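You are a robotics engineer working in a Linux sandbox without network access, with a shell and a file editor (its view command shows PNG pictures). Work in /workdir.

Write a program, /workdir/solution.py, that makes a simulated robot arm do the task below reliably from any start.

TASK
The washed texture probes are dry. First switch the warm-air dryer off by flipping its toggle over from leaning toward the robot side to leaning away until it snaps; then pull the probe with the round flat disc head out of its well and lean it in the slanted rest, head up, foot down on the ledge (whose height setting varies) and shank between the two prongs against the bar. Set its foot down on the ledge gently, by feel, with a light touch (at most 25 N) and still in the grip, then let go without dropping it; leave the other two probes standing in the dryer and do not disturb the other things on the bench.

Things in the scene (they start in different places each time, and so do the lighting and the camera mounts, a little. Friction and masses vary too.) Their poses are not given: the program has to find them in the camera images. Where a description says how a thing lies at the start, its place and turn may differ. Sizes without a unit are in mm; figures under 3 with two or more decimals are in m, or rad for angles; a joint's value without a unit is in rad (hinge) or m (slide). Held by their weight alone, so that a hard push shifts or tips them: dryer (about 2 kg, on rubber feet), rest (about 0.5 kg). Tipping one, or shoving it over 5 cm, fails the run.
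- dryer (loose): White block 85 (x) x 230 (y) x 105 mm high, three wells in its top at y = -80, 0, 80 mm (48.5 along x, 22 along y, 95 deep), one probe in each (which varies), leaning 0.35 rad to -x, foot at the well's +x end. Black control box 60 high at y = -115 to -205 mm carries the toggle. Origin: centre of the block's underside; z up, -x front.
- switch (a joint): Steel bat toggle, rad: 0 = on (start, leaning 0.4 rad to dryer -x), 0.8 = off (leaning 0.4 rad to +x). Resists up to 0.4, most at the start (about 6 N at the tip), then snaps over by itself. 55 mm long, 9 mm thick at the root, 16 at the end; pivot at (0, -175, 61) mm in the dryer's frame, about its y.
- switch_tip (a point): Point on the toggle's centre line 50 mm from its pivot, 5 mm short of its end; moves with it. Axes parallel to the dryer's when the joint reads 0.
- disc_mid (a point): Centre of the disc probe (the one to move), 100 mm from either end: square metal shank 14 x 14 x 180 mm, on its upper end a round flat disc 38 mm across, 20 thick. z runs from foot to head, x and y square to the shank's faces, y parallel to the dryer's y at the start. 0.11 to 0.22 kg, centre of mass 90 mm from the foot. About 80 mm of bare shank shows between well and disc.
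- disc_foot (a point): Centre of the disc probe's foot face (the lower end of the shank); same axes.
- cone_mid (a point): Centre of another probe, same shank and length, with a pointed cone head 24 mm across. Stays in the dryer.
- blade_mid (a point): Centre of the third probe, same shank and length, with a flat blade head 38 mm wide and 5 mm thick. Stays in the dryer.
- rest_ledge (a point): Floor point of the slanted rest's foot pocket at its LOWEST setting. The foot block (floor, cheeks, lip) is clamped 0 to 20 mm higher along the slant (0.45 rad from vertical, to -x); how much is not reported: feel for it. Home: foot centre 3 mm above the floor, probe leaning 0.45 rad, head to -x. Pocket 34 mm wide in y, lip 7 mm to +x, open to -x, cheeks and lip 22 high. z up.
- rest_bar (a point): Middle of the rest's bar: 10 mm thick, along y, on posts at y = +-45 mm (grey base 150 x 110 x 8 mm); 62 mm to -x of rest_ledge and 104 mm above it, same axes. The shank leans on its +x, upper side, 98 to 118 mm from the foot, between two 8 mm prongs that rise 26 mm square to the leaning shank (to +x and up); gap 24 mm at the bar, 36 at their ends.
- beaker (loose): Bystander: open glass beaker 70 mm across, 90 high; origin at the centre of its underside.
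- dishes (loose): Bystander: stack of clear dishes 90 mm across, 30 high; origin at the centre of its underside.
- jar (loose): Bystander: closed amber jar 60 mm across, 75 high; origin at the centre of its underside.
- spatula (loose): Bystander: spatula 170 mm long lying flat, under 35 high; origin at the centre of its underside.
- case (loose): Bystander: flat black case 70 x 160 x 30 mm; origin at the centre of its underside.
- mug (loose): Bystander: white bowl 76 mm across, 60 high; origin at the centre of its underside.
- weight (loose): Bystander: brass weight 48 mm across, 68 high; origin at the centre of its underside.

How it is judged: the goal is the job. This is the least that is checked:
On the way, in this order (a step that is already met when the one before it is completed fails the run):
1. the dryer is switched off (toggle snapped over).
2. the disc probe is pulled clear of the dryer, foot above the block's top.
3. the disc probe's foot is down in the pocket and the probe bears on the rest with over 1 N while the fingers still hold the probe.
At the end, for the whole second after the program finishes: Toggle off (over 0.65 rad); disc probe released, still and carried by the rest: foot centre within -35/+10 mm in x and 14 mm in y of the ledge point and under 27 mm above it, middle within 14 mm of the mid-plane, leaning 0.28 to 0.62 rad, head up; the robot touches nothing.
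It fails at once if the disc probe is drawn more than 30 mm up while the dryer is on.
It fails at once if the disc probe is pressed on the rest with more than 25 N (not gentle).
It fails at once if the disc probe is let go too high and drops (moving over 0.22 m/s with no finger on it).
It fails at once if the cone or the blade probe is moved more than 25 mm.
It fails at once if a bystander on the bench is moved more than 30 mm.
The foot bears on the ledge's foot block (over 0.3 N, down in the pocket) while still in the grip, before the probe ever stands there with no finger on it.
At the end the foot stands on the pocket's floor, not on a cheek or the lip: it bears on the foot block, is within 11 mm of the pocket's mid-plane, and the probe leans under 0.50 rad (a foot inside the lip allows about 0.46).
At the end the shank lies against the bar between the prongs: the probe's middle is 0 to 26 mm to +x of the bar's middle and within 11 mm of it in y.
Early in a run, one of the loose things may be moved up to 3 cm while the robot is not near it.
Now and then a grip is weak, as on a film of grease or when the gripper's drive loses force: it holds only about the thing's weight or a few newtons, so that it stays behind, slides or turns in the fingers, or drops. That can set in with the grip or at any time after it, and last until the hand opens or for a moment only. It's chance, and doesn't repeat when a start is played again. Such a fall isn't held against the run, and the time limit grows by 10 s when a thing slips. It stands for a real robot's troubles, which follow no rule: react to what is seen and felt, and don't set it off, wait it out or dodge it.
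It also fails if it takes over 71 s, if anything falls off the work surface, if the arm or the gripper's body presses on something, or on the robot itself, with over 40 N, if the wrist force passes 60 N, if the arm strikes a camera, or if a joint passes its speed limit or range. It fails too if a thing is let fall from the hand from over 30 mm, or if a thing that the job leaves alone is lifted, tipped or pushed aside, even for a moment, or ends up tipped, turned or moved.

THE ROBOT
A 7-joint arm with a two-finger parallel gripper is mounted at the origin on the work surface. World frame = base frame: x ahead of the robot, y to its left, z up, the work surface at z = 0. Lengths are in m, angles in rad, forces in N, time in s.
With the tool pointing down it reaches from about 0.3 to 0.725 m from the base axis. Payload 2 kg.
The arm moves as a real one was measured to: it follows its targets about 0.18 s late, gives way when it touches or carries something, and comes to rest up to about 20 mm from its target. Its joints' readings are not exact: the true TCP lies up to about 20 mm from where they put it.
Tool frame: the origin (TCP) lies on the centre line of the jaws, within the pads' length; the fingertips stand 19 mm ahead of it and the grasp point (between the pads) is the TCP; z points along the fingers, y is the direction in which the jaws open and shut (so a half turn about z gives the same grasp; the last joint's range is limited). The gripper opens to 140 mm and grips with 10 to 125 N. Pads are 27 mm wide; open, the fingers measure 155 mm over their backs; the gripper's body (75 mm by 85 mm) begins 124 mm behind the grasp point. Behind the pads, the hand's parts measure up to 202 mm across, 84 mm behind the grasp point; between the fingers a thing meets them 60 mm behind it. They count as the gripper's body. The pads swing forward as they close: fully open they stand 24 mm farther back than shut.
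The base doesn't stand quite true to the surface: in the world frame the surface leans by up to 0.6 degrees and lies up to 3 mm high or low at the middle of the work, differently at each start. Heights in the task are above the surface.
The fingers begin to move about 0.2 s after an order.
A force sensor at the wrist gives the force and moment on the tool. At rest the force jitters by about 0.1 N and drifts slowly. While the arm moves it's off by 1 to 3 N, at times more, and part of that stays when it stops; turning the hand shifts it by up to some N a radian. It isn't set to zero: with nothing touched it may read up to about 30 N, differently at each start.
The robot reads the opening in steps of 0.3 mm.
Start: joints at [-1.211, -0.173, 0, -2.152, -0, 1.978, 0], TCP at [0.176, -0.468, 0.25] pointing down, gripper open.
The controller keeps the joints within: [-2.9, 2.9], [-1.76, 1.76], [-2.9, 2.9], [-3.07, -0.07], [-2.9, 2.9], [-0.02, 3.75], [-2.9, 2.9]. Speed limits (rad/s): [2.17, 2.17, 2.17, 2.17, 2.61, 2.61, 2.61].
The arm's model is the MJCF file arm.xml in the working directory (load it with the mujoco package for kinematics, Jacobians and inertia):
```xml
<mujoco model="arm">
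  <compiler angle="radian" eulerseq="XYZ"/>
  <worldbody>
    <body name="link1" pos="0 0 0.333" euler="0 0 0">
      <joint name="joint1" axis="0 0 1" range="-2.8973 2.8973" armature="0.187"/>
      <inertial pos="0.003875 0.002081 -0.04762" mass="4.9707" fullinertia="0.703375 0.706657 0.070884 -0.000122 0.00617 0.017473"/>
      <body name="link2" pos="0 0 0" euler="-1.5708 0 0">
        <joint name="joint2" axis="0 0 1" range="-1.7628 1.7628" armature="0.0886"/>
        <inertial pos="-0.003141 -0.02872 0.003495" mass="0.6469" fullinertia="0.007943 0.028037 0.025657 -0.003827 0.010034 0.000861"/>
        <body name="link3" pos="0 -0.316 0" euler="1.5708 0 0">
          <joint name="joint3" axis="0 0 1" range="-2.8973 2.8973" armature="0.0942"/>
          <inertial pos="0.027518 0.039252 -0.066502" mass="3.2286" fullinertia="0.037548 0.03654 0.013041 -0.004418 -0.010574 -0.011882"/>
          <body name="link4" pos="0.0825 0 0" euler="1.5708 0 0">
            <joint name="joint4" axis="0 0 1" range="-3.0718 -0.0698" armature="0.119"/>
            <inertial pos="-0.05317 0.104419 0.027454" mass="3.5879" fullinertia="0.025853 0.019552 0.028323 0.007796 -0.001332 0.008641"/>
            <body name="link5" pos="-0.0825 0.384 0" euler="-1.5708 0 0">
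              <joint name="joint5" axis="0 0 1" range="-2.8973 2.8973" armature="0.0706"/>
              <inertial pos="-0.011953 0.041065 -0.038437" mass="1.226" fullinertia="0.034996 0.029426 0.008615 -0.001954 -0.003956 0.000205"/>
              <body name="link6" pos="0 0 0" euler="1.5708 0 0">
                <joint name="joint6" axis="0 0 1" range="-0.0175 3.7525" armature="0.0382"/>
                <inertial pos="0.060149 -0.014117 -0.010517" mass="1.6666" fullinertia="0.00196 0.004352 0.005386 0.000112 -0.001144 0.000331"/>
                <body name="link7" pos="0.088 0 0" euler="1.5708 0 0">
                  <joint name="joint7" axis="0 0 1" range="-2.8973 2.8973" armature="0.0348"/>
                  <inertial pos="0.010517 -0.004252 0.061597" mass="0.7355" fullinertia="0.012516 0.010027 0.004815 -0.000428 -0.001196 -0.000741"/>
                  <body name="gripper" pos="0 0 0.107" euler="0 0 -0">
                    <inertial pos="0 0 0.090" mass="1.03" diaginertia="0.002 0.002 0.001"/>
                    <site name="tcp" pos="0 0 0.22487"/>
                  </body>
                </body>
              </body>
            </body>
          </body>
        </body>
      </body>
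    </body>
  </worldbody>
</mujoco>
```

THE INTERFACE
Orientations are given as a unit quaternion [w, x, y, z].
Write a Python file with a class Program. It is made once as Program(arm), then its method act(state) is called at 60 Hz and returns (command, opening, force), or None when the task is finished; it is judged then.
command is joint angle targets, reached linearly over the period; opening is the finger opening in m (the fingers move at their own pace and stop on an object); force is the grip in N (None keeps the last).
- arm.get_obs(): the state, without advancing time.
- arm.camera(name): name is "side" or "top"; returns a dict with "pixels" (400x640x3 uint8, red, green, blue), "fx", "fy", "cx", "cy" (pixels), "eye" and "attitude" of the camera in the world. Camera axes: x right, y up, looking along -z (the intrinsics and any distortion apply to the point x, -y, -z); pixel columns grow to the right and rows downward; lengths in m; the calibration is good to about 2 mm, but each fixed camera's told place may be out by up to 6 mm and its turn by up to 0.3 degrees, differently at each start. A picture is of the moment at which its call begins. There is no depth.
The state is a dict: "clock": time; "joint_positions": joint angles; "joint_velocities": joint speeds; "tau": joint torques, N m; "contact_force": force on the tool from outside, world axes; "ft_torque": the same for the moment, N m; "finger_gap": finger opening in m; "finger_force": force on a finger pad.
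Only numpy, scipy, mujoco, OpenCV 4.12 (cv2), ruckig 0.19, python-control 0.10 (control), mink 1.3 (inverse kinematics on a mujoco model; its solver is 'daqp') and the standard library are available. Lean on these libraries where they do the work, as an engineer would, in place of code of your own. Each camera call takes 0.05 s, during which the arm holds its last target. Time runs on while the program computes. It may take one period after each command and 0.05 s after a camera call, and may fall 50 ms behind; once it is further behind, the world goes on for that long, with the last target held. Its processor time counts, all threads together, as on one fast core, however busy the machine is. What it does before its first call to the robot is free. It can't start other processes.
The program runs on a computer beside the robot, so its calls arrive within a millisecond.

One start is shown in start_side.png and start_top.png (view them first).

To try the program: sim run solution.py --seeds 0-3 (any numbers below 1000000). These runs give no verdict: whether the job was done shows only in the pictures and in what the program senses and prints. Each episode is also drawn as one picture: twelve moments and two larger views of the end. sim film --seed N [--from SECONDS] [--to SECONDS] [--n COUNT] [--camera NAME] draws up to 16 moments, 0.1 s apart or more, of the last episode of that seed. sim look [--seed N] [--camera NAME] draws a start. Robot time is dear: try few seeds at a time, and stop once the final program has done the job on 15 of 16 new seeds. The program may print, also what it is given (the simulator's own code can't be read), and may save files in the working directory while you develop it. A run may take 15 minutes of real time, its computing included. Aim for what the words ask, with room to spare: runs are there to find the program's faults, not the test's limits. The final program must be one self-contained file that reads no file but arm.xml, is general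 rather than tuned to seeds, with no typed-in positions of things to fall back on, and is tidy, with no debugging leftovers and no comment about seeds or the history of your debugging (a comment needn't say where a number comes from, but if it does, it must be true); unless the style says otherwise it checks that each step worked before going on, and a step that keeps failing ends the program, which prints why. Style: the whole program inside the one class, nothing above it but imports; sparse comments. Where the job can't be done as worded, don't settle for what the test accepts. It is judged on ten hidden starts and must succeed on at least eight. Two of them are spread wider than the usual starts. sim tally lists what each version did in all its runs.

View /workdir/start_side.png

View /workdir/start_top.png

```bash
cd /workdir; ls -la; sim --help; sim run --help; sim look --help; sim film --help; nproc; python -V
```

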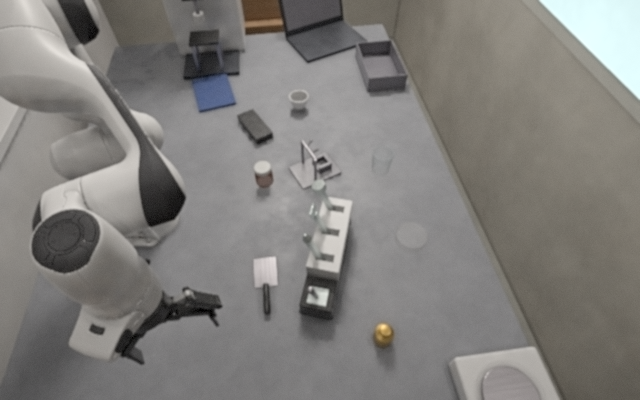

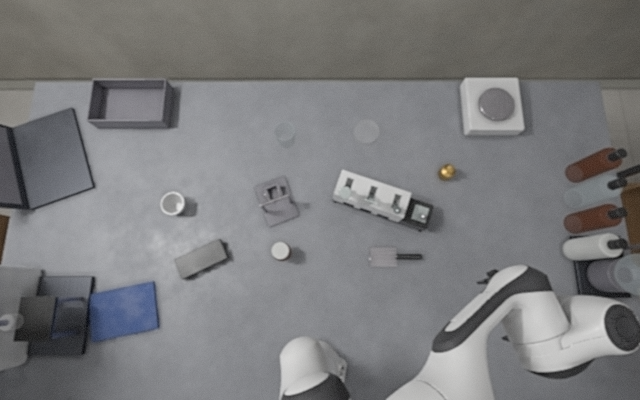

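```text
total 636
drwxr-xr-x  3 agent agent   4096 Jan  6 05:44 .
drwxr-xr-x 23 root  root    4096 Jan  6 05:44 ..
-rw-r--r--  1 agent agent   2537 Jan  1  1970 arm.xml
drwxr-xr-x  2 agent agent   4096 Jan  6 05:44 pics
-rw-r--r--  1 agent agent 300215 Jan  1  1970 start_side.png
-rw-r--r--  1 agent agent 327896 Jan  1  1970 start_top.png
usage: sim [-h] {run,look,film,tally} ...

positional arguments:
  {run,look,film,tally}

options:
  -h, --help            show this help message and exit
usage: sim run [-h] [--seeds SEEDS] [--film] program

positional arguments:
  program

options:
  -h, --help     show this help message and exit
  --seeds SEEDS
  --film
usage: sim look [-h] [--seed SEED] [--camera CAMERA]

options:
  -h, --help       show this help message and exit
  --seed SEED
  --camera CAMERA
usage: sim film [-h] [--seed SEED] [--from START] [--to STOP] [--n N]
                [--camera CAMERA]

options:
  -h, --help       show this help message and exit
  --seed SEED
  --from START
  --to STOP
  --n N
  --camera CAMERA
4
Python 3.13.15
```

```bash
cd /workdir; ls pics; time sim look --seed 1 --camera top; sim look --seed 1; ls -la pics; sim tally; pip list 2>/dev/null
```

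```bash
cd /workdir; mkdir -p dev; python -c "
import cv2
a=cv2.imread('start_top.png');b=cv2.imread('start_side.png')
A=cv2.resize(a[150:250,240:450],None,fx=7,fy=7,interpolation=cv2.INTER_CUBIC)
B=cv2.resize(b[125:330,270:380],None,fx=6,fy=6,interpolation=cv2.INTER_CUBIC)
cv2.imwrite('dev/a.png',A);cv2.imwrite('dev/b.png',B)"
```

```text
picture: /workdir/pics/look_1.png
picture: /workdir/pics/look_2.png
total 620
drwxr-xr-x 2 agent agent   4096 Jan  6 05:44 .
drwxr-xr-x 3 agent agent   4096 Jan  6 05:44 ..
-rw-r--r-- 1 agent agent 321396 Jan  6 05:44 look_1.png
-rw-r--r-- 1 agent agent 300142 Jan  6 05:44 look_2.png
no runs yet

real	0m2.537s
user	0m0.020s
sys	0m0.008s
```

View /workdir/dev/a.png

View /workdir/dev/b.png

View /workdir/pics/look_1.png

View /workdir/pics/look_2.png

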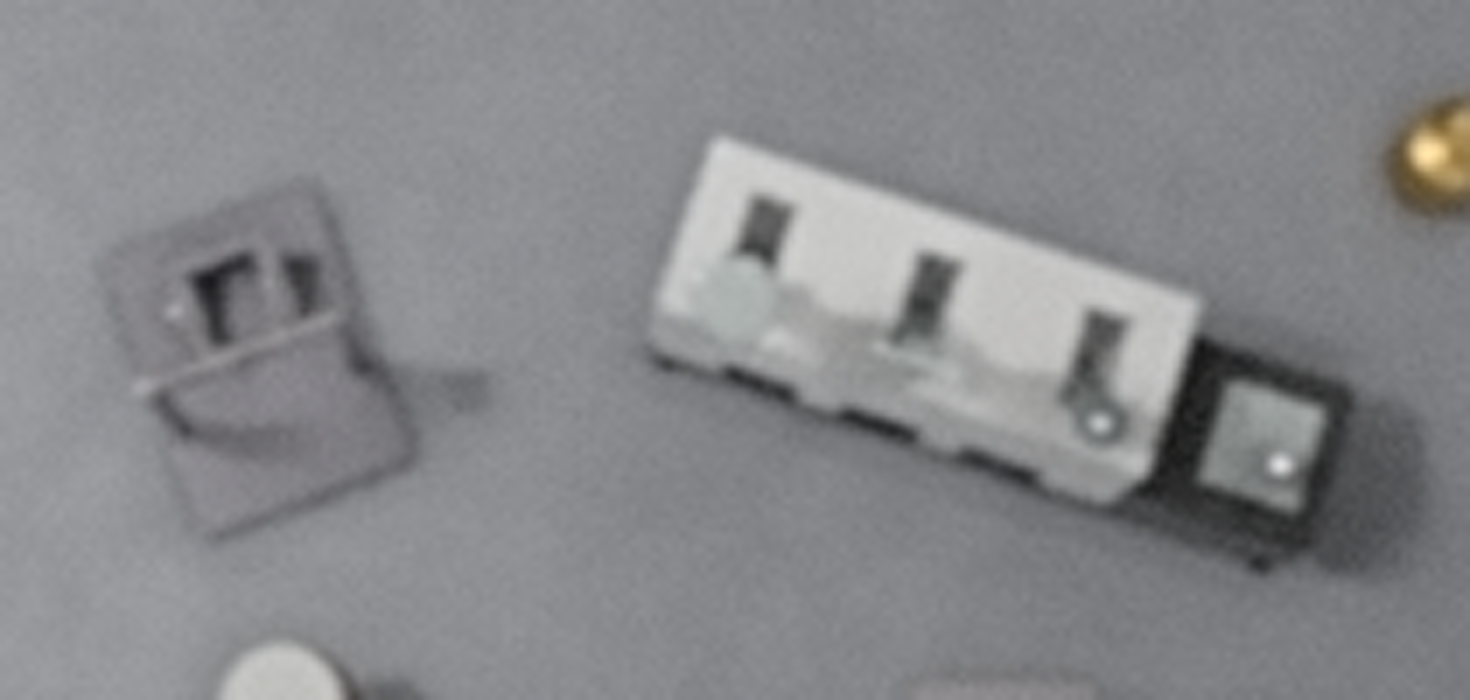

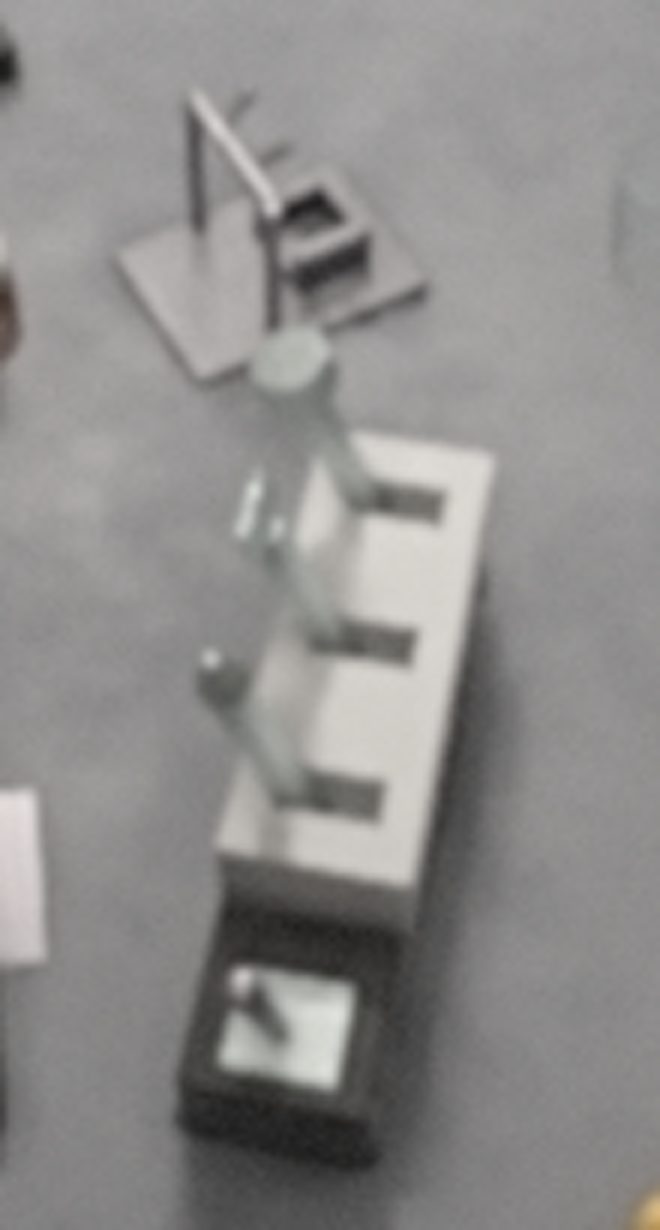

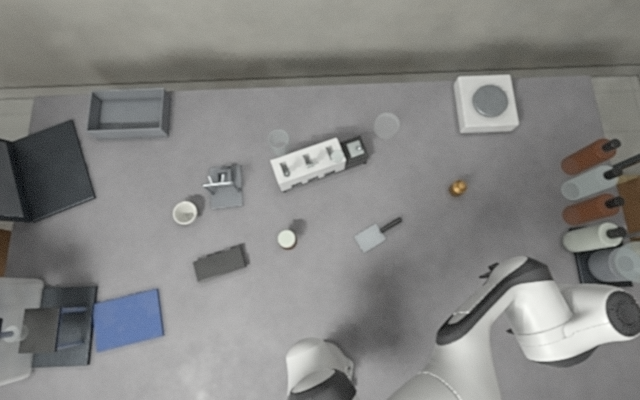

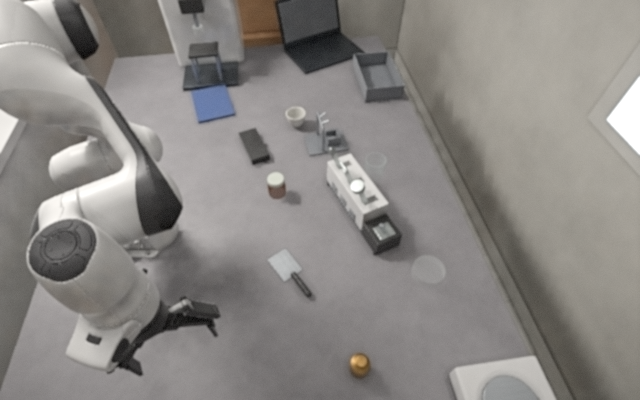

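```bash
cd /workdir; mkdir -p dev/cap; cat > dev/cap.py <<'E'
import numpy as np, pickle, time
class Program:
    def __init__(s, arm):
        s.arm=arm
    def act(s, st):
        d={'top':[], 'side':[], 'st':st}
        for i in range(4):
            for c in ('top','side'):
                d[c].append(s.arm.camera(c))
        n='dev/cap/%d.pkl'%int(time.time()*1000)
        pickle.dump(d,open(n,'wb'))
        print(n)
        for c in ('top','side'):
            print({k:v for k,v in d[c][0].items() if k!='pixels'})
        print(st, s.arm.get_obs()['clock'])
        return None
E
time sim run dev/cap.py --seeds 0-3; ls dev/cap pics; sim tally
```

```text
seed 0: ran (1.7 s)
  peaks (forces smoothed over 0.04 s; joint_speed as a share of its limit): {'wrist_N': 0.06, 'joint_speed': 0.0}
  printed:
    dev/cap/1799214308615.pkl
    {'fx': 364.2897732702574, 'fy': 364.2897732702574, 'cx': 321.9465453378156, 'cy': 201.4209950988957, 'eye': array([ 0.23997838, -0.02652426,  1.20742252]), 'attitude': array([-0.69364292, -0.08342788,  0.0798494 ,  0.71100166])}
    {'fx': 377.51724871320687, 'fy': 377.51724871320687, 'cx': 312.3790969903988, 'cy': 196.81888677184054, 'eye': array([ 0.42182965, -0.73612535,  0.9744406 ]), 'attitude': array([ 0.94058213,  0.33520478, -0.01987651, -0.05047713])}
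    {'clock': 0.0, 'joint_positions': array([-1.21101087e+00, -1.71092798e-01,  2.10949927e-05, -2.15211952e+00,
           -1.07624852e-07,  1.97811765e+00,  2.07710104e-05]), 'joint_velocities': array([-7.30528901e-04, -7.63739657e-05, -6.71998570e-04,  3.07016299e-04,
            2.95092452e-05,  7.66036839e-04,  2.27373885e-04]), 'tau': array([ -0.11909211, -25.93738073,  -0.22834139,  24.12878271,
             0.64268895,   2.60910141,   0.08859185]), 'contact_force': array([  3.23499424,   6.17950714, -10.34824038]), 'ft_torque': array([ 0.19111482, -0.00981456,  0.0524186 ]), 'finger_force': 0.0, 'finger_gap': 0.13999999999999999} 0.4
seed 1: ran (1.7 s)
  peaks (forces smoothed over 0.04 s; joint_speed as a share of its limit): {'wrist_N': 0.11, 'joint_speed': 0.0}
  printed:
    dev/cap/1799214307866.pkl
    {'fx': 364.2897732702574, 'fy': 364.2897732702574, 'cx': 321.9465453378156, 'cy': 201.4209950988957, 'eye': array([ 0.23242694, -0.00855857,  1.227911  ]), 'attitude': array([-0.68845911, -0.08313455,  0.07981839,  0.71605986])}
    {'fx': 377.51724871320687, 'fy': 377.51724871320687, 'cx': 312.3790969903988, 'cy': 196.81888677184054, 'eye': array([ 0.42943324, -0.71581855,  0.99101694]), 'attitude': array([ 0.94238055,  0.3273445 , -0.00976856, -0.06833041])}
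    {'clock': 0.0, 'joint_positions': array([-1.21099760e+00, -1.71088864e-01,  2.40714250e-06, -2.15213584e+00,
            3.61885111e-06,  1.97815004e+00, -5.71227183e-06]), 'joint_velocities': array([-0.00066154,  0.00082234,  0.00089431,  0.00130673,  0.00081794,
            0.00100694,  0.00026761]), 'tau': array([  0.14696561, -25.94363837,   0.10424779,  24.20128452,
             0.71840276,   2.63040795,   0.08659444]), 'contact_force': array([ 0.90969055, -5.91830618, -2.66916765]), 'ft_torque': array([ 0.01384885, -0.00809258,  0.00986728]), 'finger_force': 0.0, 'finger_gap': 0.13999999999999999} 0.4
seed 2: ran (1.7 s)
  peaks (forces smoothed over 0.04 s; joint_speed as a share of its limit): {'wrist_N': 0.05, 'joint_speed': 0.0}
  printed:
    dev/cap/1799214308431.pkl
    {'fx': 364.2897732702574, 'fy': 364.2897732702574, 'cx': 321.9465453378156, 'cy': 201.4209950988957, 'eye': array([ 2.31528368e-01, -8.14040978e-04,  1.23018148e+00]), 'attitude': array([-0.66818413, -0.08119642,  0.08603587,  0.73453042])}
    {'fx': 377.51724871320687, 'fy': 377.51724871320687, 'cx': 312.3790969903988, 'cy': 196.81888677184054, 'eye': array([ 0.41572889, -0.71943081,  1.00632207]), 'attitude': array([ 0.94541197,  0.31938499, -0.02571135, -0.05940005])}
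    {'clock': 0.0, 'joint_positions': array([-1.21097882e+00, -1.71078416e-01,  1.11122640e-05, -2.15212007e+00,
           -1.06905824e-05,  1.97816394e+00,  3.34698157e-06]), 'joint_velocities': array([ 2.81073406e-04,  3.15209915e-04,  2.75324118e-05, -7.21649736e-04,
            9.70202549e-05,  6.68382835e-04,  1.40546469e-04]), 'tau': array([-1.80762792e-01, -2.59138471e+01, -3.73874450e-01,  2.41310821e+01,
            6.60914009e-01,  2.61570594e+00,  8.09373548e-03]), 'contact_force': array([-0.24221325, -2.23287837, -8.8878193 ]), 'ft_torque': array([ 0.05524621, -0.13032933,  0.03021407]), 'finger_force': 0.0, 'finger_gap': 0.13999999999999999} 0.4
seed 3: ran (1.7 s)
  peaks (forces smoothed over 0.04 s; joint_speed as a share of its limit): {'wrist_N': 0.06, 'joint_speed': 0.0}
  printed:
    dev/cap/1799214308606.pkl
    {'fx': 364.2897732702574, 'fy': 364.2897732702574, 'cx': 321.9465453378156, 'cy': 201.4209950988957, 'eye': array([ 0.23451935, -0.01261353,  1.2271679 ]), 'attitude': array([ 0.73374779,  0.07698246, -0.0745211 , -0.67092063])}
    {'fx': 377.51724871320687, 'fy': 377.51724871320687, 'cx': 312.3790969903988, 'cy': 196.81888677184054, 'eye': array([ 0.39154088, -0.70963913,  0.97113046]), 'attitude': array([ 0.94288077,  0.32742858, -0.02784608, -0.05468982])}
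    {'clock': 0.0, 'joint_positions': array([-1.21096314e+00, -1.71103312e-01, -2.13934995e-06, -2.15213230e+00,
            2.17432638e-05,  1.97814042e+00,  7.56167097e-06]), 'joint_velocities': array([-8.04468541e-05,  4.00600134e-04, -5.49613154e-04, -4.13893767e-04,
           -2.35088175e-04, -5.68551724e-05, -6.40811250e-05]), 'tau': array([ -0.26146423, -26.07053111,  -0.51750291,  24.0235413 ,
             0.65042106,   2.643014  ,   0.10388878]), 'contact_force': array([2.9250318 , 0.01201794, 0.31960707]), 'ft_torque': array([-0.00414299, -0.04090218,  0.01908451]), 'finger_force': 0.0, 'finger_gap': 0.13999999999999999} 0.4
4 run
dev/cap:
1799214307866.pkl
1799214308431.pkl
1799214308606.pkl
1799214308615.pkl

pics:
look_1.png
look_2.png
version 1, dev/cap.py: 4 runs, on seeds 0-3; peak wrist force 0 N, highest fall 0 mm, largest shift of a thing to be left alone 0 mm
The program as it stands hasn't run.

real	0m6.659s
user	0m0.025s
sys	0m0.008s
```

```bash
cd /workdir; sim run dev/cap.py --seeds 4-23 > dev/cap.log; python - <<'E'
import re,os
s=open('dev/cap.log').read()
for m in re.finditer(r'seed (\d+):.*?(dev/cap/\d+\.pkl)',s,re.S):
    os.rename(m.group(2),'dev/cap/s%s.pkl'%m.group(1))
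for k,n in enumerate(['1799214308615','1799214307866','1799214308431','1799214308606']):
    os.rename('dev/cap/%s.pkl'%n,'dev/cap/s%d.pkl'%k)
E
ls dev/cap
python - <<'E'
import pickle,numpy as np,cv2
T=[];S=[]
for i in range(24):
    d=pickle.load(open(f'dev/cap/s{i}.pkl','rb'))
    t=np.mean([c['pixels'] for c in d['top']],0);s=np.mean([c['pixels'] for c in d['side']],0)
    if i<3: print(np.std(np.array([c['pixels'] for c in d['top']],float),0,ddof=1).mean(), [c['eye'] for c in d['top']][:2])
    T.append(t[90:290,150:490,::-1]);S.append(s[90:350,200:460,::-1])
cv2.imwrite('dev/a.png',np.vstack([np.hstack(T[i*4:i*4+4]) for i in range(6)]))
cv2.imwrite('dev/b.png',np.vstack([np.hstack(S[i*6:i*6+6]) for i in range(4)]))
E
```

View /workdir/dev/a.png

View /workdir/dev/b.png

```text
s0.pkl
s1.pkl
s10.pkl
s11.pkl
s12.pkl
s13.pkl
s14.pkl
s15.pkl
s16.pkl
s17.pkl
s18.pkl
s19.pkl
s2.pkl
s20.pkl
s21.pkl
s22.pkl
s23.pkl
s3.pkl
s4.pkl
s5.pkl
s6.pkl
s7.pkl
s8.pkl
s9.pkl
1.9081310307170791 [array([ 0.23997838, -0.02652426,  1.20742252]), array([ 0.23997838, -0.02652426,  1.20742252])]
1.832384125172645 [array([ 0.23242694, -0.00855857,  1.227911  ]), array([ 0.23242694, -0.00855857,  1.227911  ])]
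2.1225112074478902 [array([ 2.31528368e-01, -8.14040978e-04,  1.23018148e+00]), array([ 2.31528368e-01, -8.14040978e-04,  1.23018148e+00])]
[ WARN:0@0.483] global loadsave.cpp:1063 imwrite_ Unsupported depth image for selected encoder is fallbacked to CV_8U.
```

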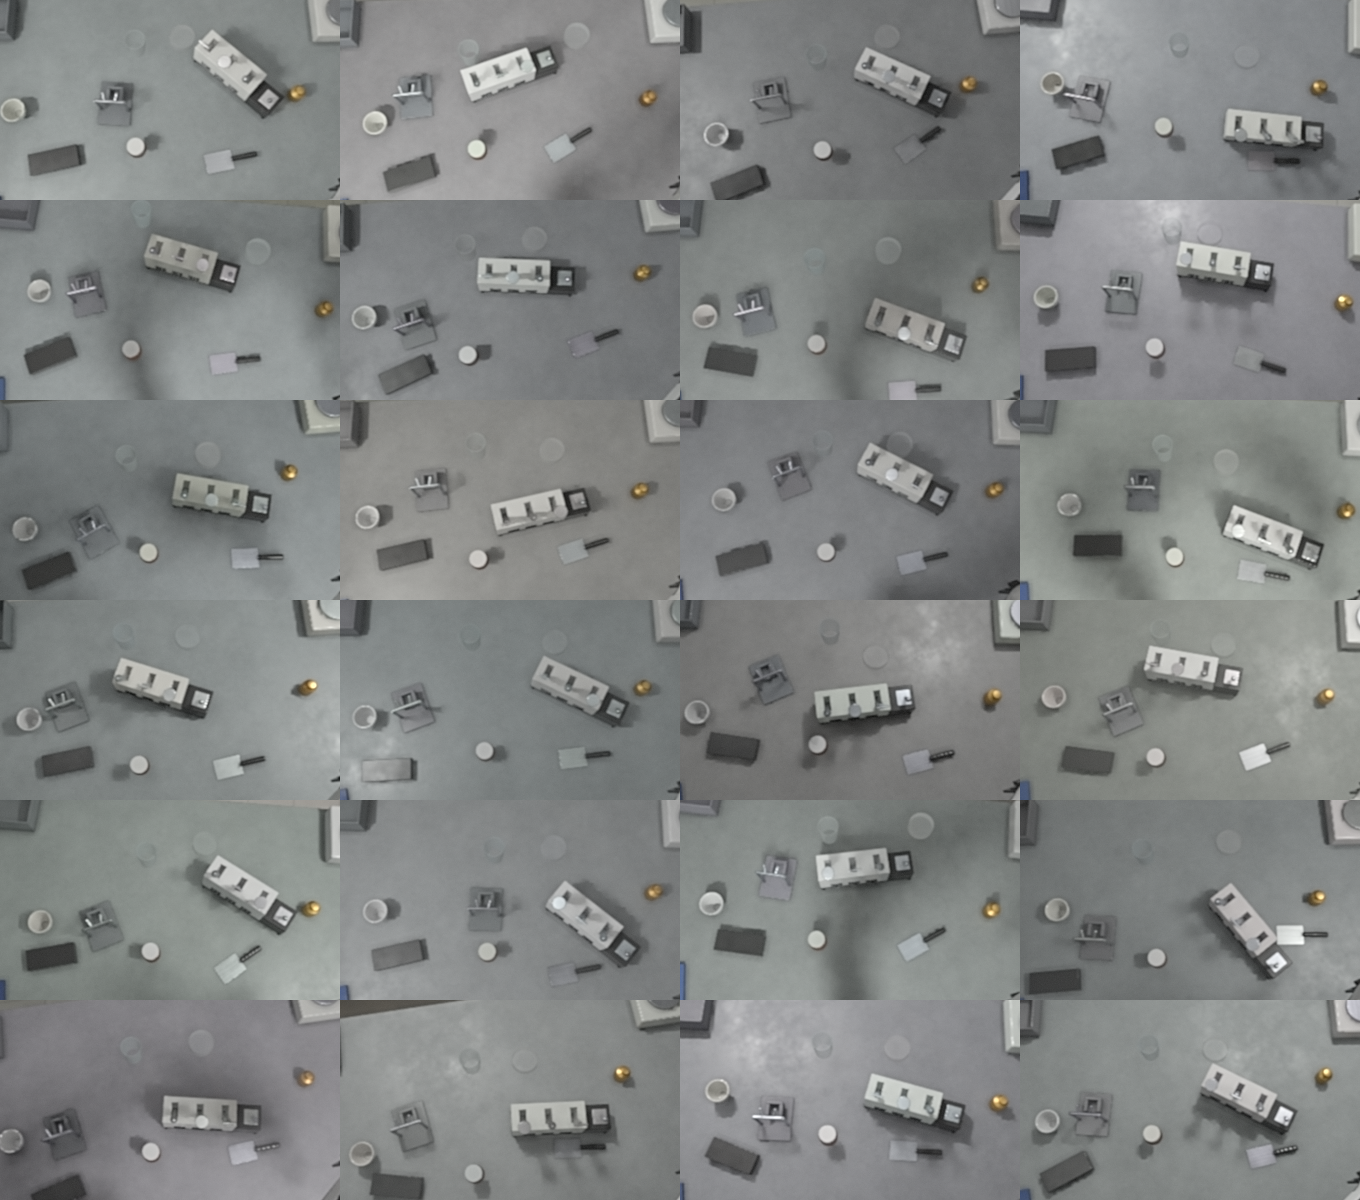

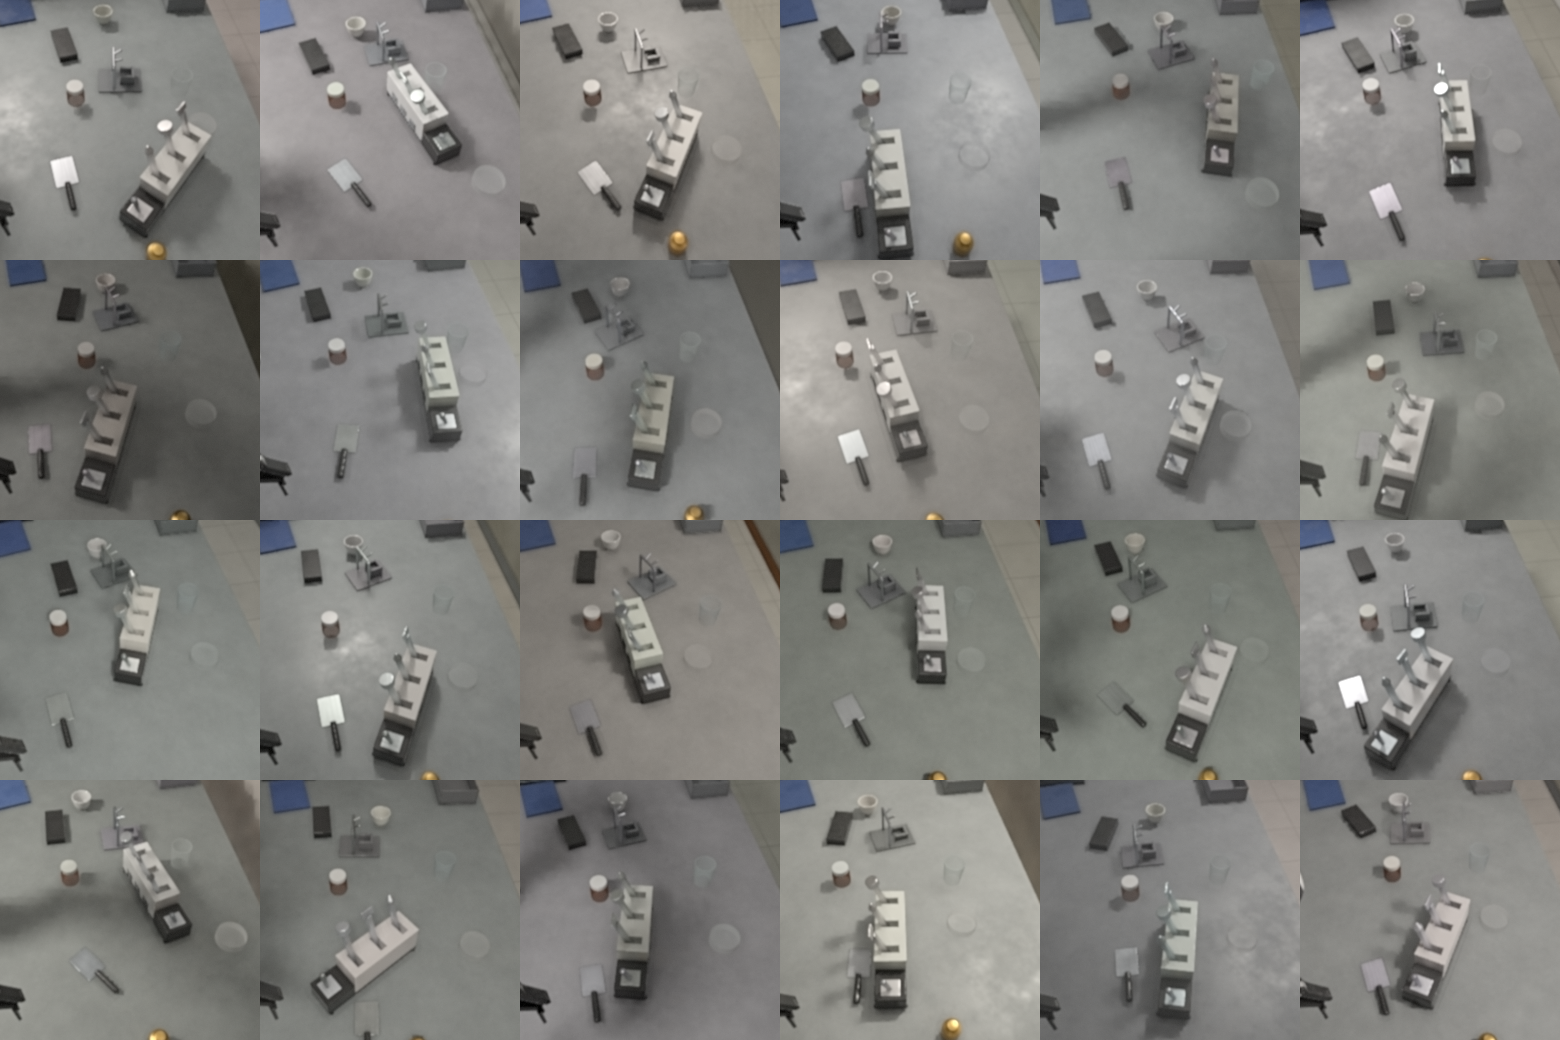

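```bash
cd /workdir; cat > dev/common.py <<'E'
import pickle,numpy as np,cv2
from scipy.spatial.transform import Rotation as Rot
def load(i):
    d=pickle.load(open(f'/workdir/dev/cap/s{i}.pkl','rb'))
    o={}
    for n in ('top','side'):
        c=dict(d[n][0]); c['img']=np.mean([x['pixels'] for x in d[n]],0).astype(np.float32)
        c['R']=Rot.from_quat(np.roll(c['attitude'],-1)).as_matrix()*[1,-1,-1]
        o[n]=c
    return o
def proj(c,P):
    p=(np.asarray(P)-c['eye'])@c['R']
    return np.stack([c['fx']*p[...,0]/p[...,2]+c['cx'],c['fy']*p[...,1]/p[...,2]+c['cy']],-1)
def back(c,uv,z):
    d=c['R']@[(uv[0]-c['cx'])/c['fx'],(uv[1]-c['cy'])/c['fy'],1]
    return c['eye']+d*(z-c['eye'][2])/d[2]
def crop(img,uv,h,s,norm=True):
    M=np.array([[s,0,s*(h-uv[0])],[0,s,s*(h-uv[1])]],float)
    a=cv2.warpAffine(img,M,(2*h*s,2*h*s),flags=cv2.INTER_CUBIC)
    if norm:
        lo,hi=np.percentile(a,[.2,99.8]); a=(a-lo)/(hi-lo)*255
    return np.ascontiguousarray(np.clip(a,0,255).astype(np.uint8)[...,::-1])
E
cd dev; python - <<'E'
from common import *
L={0:(114,103),2:(90,100),13:(73,106),17:(147,108),11:(123,88)}
r=[[],[]]
for i,uv in list(L.items())[:4]:
    o=load(i); P=back(o['top'],(uv[0]+150,uv[1]+90),0.03); print(P)
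    for k,n in enumerate(o): r[k].append(crop(o[n]['img'],proj(o[n],P+[0,0,.02*k]),32,7))
cv2.imwrite('a.png',np.vstack([np.hstack(x) for x in r]))
L={0:(235,72),1:(165,72),9:(198,110),18:(180,68)}
r=[[],[]]
for i,uv in list(L.items())[:4]:
    o=load(i); P=back(o['top'],(uv[0]+150,uv[1]+90),0.1); print(P)
    for k,n in enumerate(o): r[k].append(crop(o[n]['img'],proj(o[n],P+[0,0,.02*k]),56,4))
cv2.imwrite('b.png',np.vstack([np.hstack(x) for x in r]))
E
```

View /workdir/dev/a.png

View /workdir/dev/b.png

```text
[0.55137575 0.16910723 0.03      ]
[0.58735907 0.25222698 0.03      ]
[0.52988897 0.32530065 0.03      ]
[0.51091912 0.09095293 0.03      ]
[ 0.62539422 -0.22884885  0.1       ]
[0.63072993 0.00923171 0.1       ]
[ 0.51065795 -0.09895848  0.1       ]
[ 0.62384855 -0.00936473  0.1       ]
```

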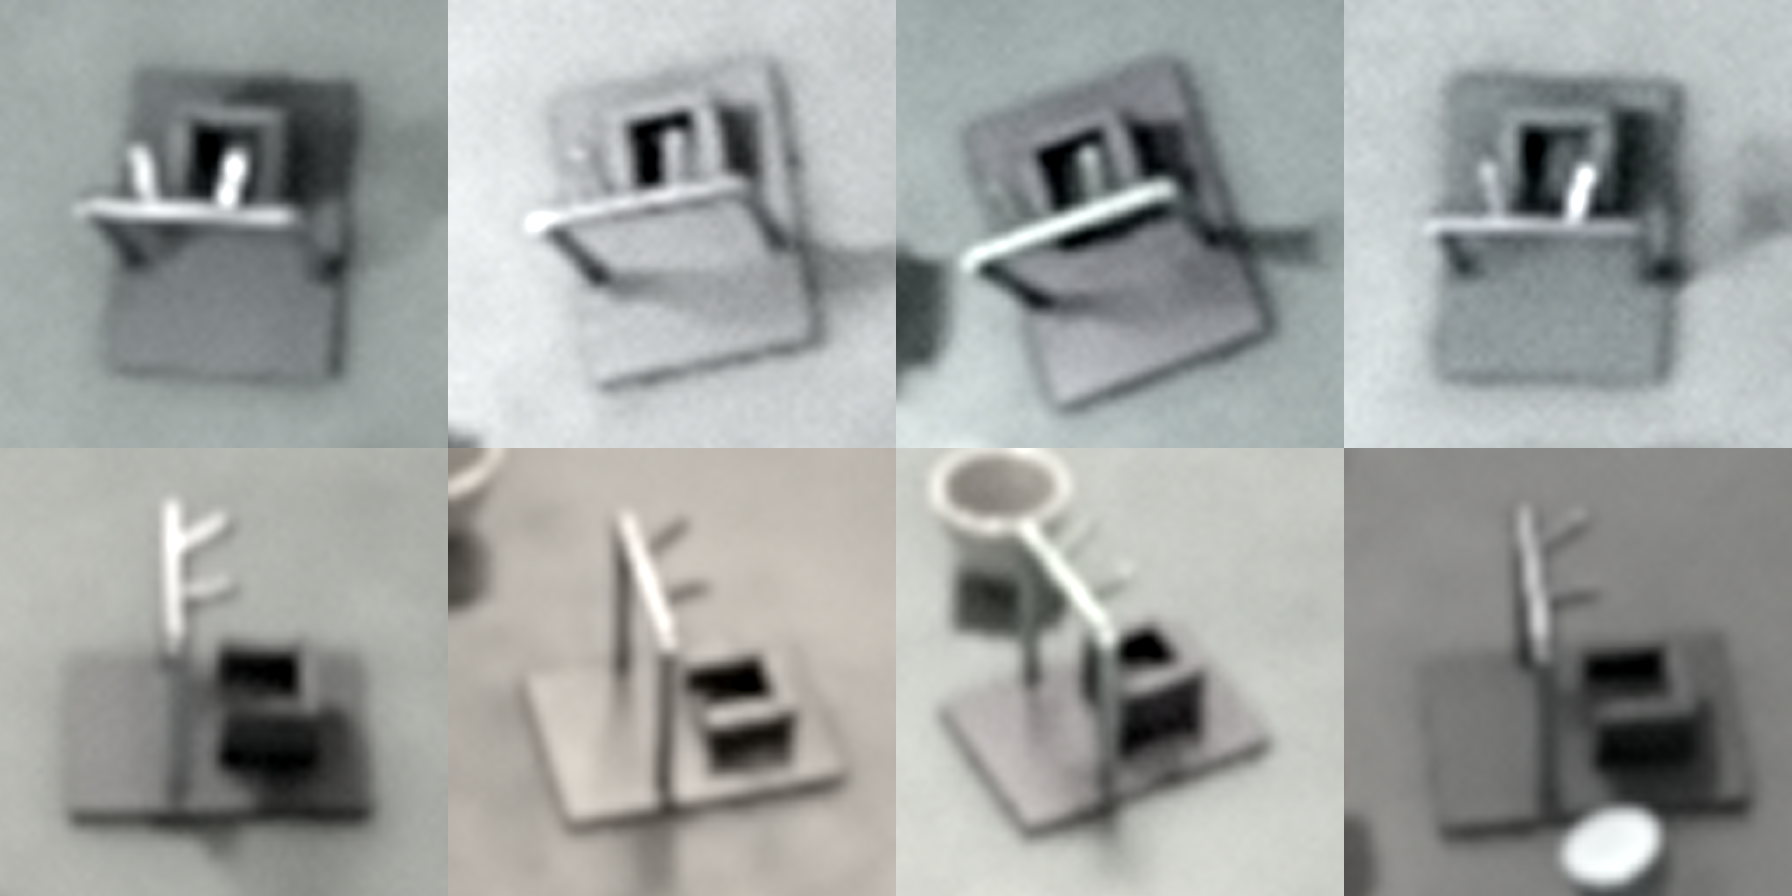

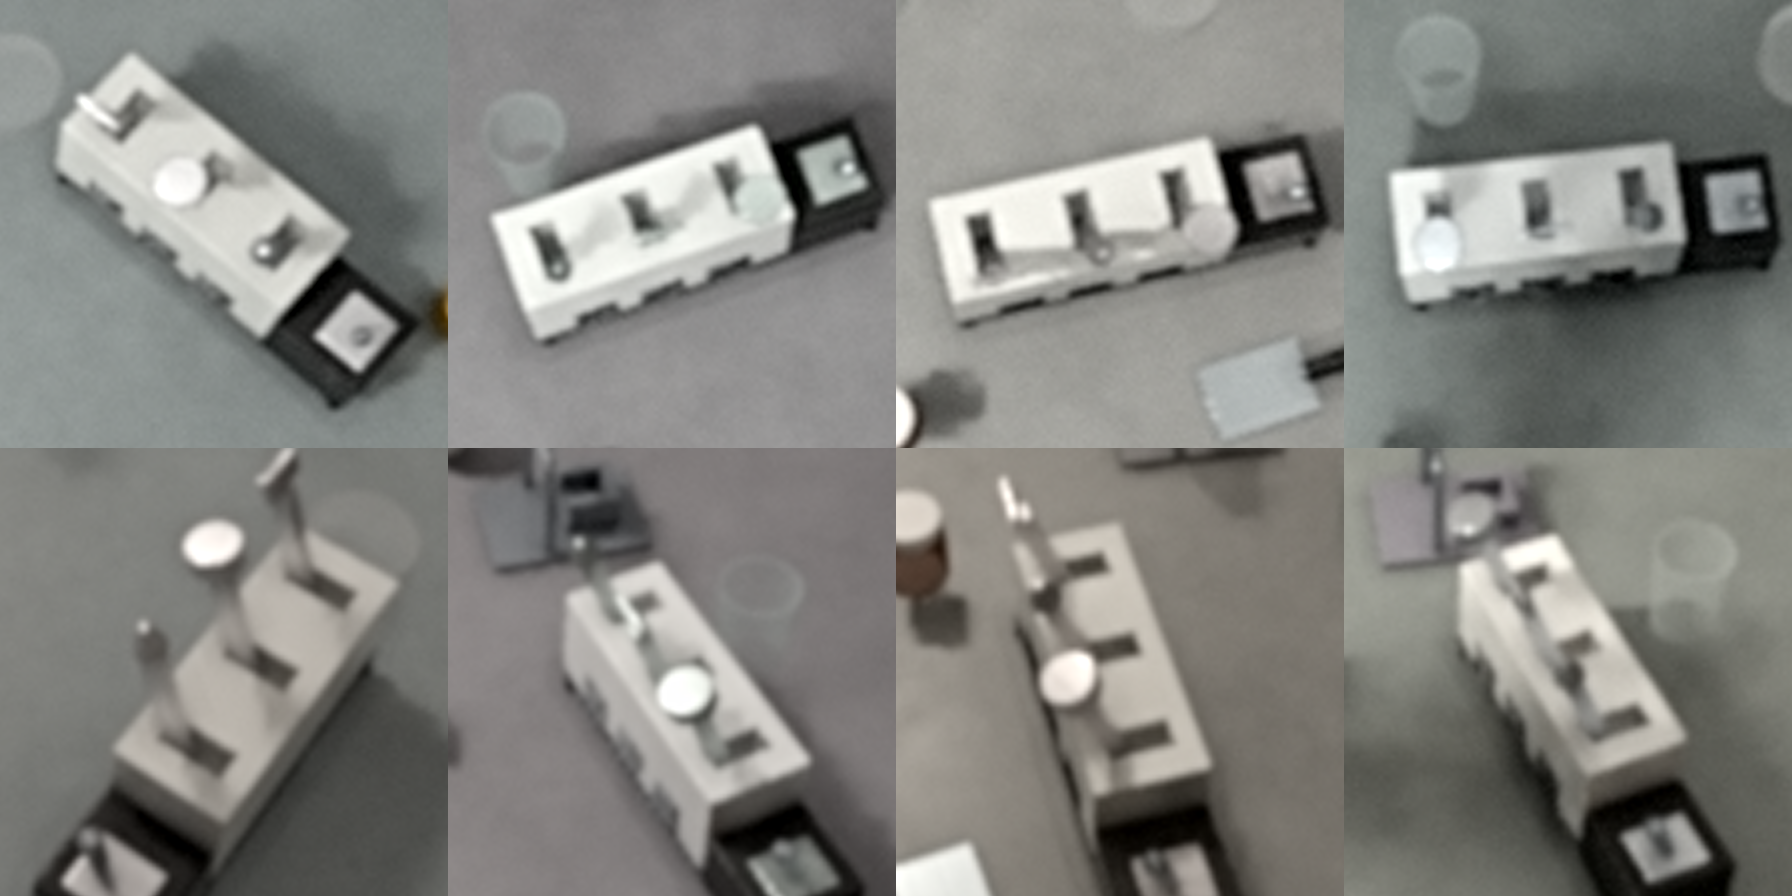

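```bash
cd /workdir; cat > dev/exp1.py <<'E'
import numpy as np, pickle, time, mujoco
from scipy.spatial.transform import Rotation as Rot, Slerp
class Program:
    def __init__(s, arm):
        s.arm=arm; s.m=mujoco.MjModel.from_xml_path('arm.xml'); s.d=mujoco.MjData(s.m)
        s.g=s.run(); s.log=[]; s.shots=[]; s.open=0.14; s.I=np.zeros(7); s.ki=0
    def fk(s,q):
        s.d.qpos[:]=q; mujoco.mj_kinematics(s.m,s.d); mujoco.mj_comPos(s.m,s.d)
        return s.d.site_xpos[0].copy(), s.d.site_xmat[0].reshape(3,3).copy()
    def ik(s,p,R,q):
        q=q.copy(); J=np.zeros((6,7))
        for i in range(3):
            a,B=s.fk(q); mujoco.mj_jacSite(s.m,s.d,J[:3],J[3:],0)
            e=np.r_[p-a,Rot.from_matrix(R@B.T).as_rotvec()]
            Ji=J.T@np.linalg.inv(J@J.T+1e-4*np.eye(6))
            n=np.zeros(7); n[2]=-0.02*q[2]
            q+=Ji@e+(n-Ji@J@n)
        return q
    def act(s,st):
        s.st=st
        try: next(s.g)
        except StopIteration:
            n='dev/cap/e%d.pkl'%int(time.time()*1000); pickle.dump((s.log,s.shots),open(n,'wb')); print(n); return None
        s.log.append((st,s.q.copy()))
        return s.q,s.open,40
    def move(s,p,R,T):
        p0,R0=s.fk(s.q); sl=Slerp([0,1],Rot.from_matrix([R0,R]))
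        for t in np.linspace(0,1,int(T*60)):
            u=min(1,t**3*(10-15*t+6*t*t))
            s.q=s.ik(p0+(p-p0)*u,sl(u).as_matrix(),s.q); yield
    def wait(s,T):
        for i in range(int(T*60)): yield
    def shot(s):
        s.shots.append((s.arm.get_obs(),{n:[s.arm.camera(n) for i in range(2)] for n in('top','side')}))
    def R(s,yaw,tilt,spin=0):
        return (Rot.from_euler('z',yaw)*Rot.from_euler('y',-tilt)*Rot.from_euler('x',np.pi)*Rot.from_euler('z',spin)).as_matrix()
    def run(s):
        s.q=s.st['joint_positions'].copy(); print(s.fk(s.q)); s.shot()
        s.open=0.07
        for p,yaw,tilt,op,T in [((.45,-.3,.3),0,0,0.0,2),((.5,-.15,.27),0,.35,.07,1.5),((.6,-.05,.27),-.4,.35,.07,1.5),((.6,-.05,.27),-.4,.8,.07,1.2),((.5,.2,.27),.3,.45,.038,2),((.5,.2,.26),.3,.45,.038,.5),((.51,.2,.26),.3,.45,.038,.5),((.51,.21,.26),.3,.45,.038,.5),((.5,.2,.27),.3,.45,.038,.5),((.5,.1,.27),.0,.9,.1,1.5)]:
            s.open=op
            yield from s.move(np.array(p),s.R(yaw,tilt),T); yield from s.wait(1); s.shot()
E
sim run dev/exp1.py --seeds 0-1 | tee dev/e.log; python - <<'E'
import re,os
s=open('dev/e.log').read()
for m in re.finditer(r'seed (\d+):.*?(dev/cap/e\d+\.pkl)',s,re.S):
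    os.rename(m.group(2),'dev/cap/exp1_%s.pkl'%m.group(1))
E
python -c "import matplotlib; print(matplotlib.__version__)"
```

```text
seed 0: ran (25.27 s, 0.07 s of it while the program computed)
  peaks (forces smoothed over 0.04 s; joint_speed as a share of its limit): {'wrist_N': 0.96, 'joint_speed': 0.53}
  printed:
    (array([ 0.17589875, -0.46757816,  0.24881575]), array([[ 3.52073171e-01, -9.35971923e-01, -1.02094453e-03],
           [-9.35967959e-01, -3.52074651e-01,  2.72403535e-03],
           [-2.90906929e-03, -3.48839395e-06, -9.99995769e-01]]))
    dev/cap/e1799214483123.pkl
seed 1: ran (25.25 s, 0.05 s of it while the program computed)
  peaks (forces smoothed over 0.04 s; joint_speed as a share of its limit): {'wrist_N': 0.96, 'joint_speed': 0.53}
  printed:
    (array([ 0.17589885, -0.46758212,  0.2488089 ]), array([[ 3.52091786e-01, -9.35964932e-01, -1.01047833e-03],
           [-9.35960994e-01, -3.52093236e-01,  2.71501000e-03],
           [-2.89693673e-03, -1.01644180e-05, -9.99995804e-01]]))
    dev/cap/e1799214483167.pkl
seed 0 drawn, picture: /workdir/pics/film_26_0.png
seed 1 drawn, picture: /workdir/pics/film_26_1.png
2 run
3.11.2
```

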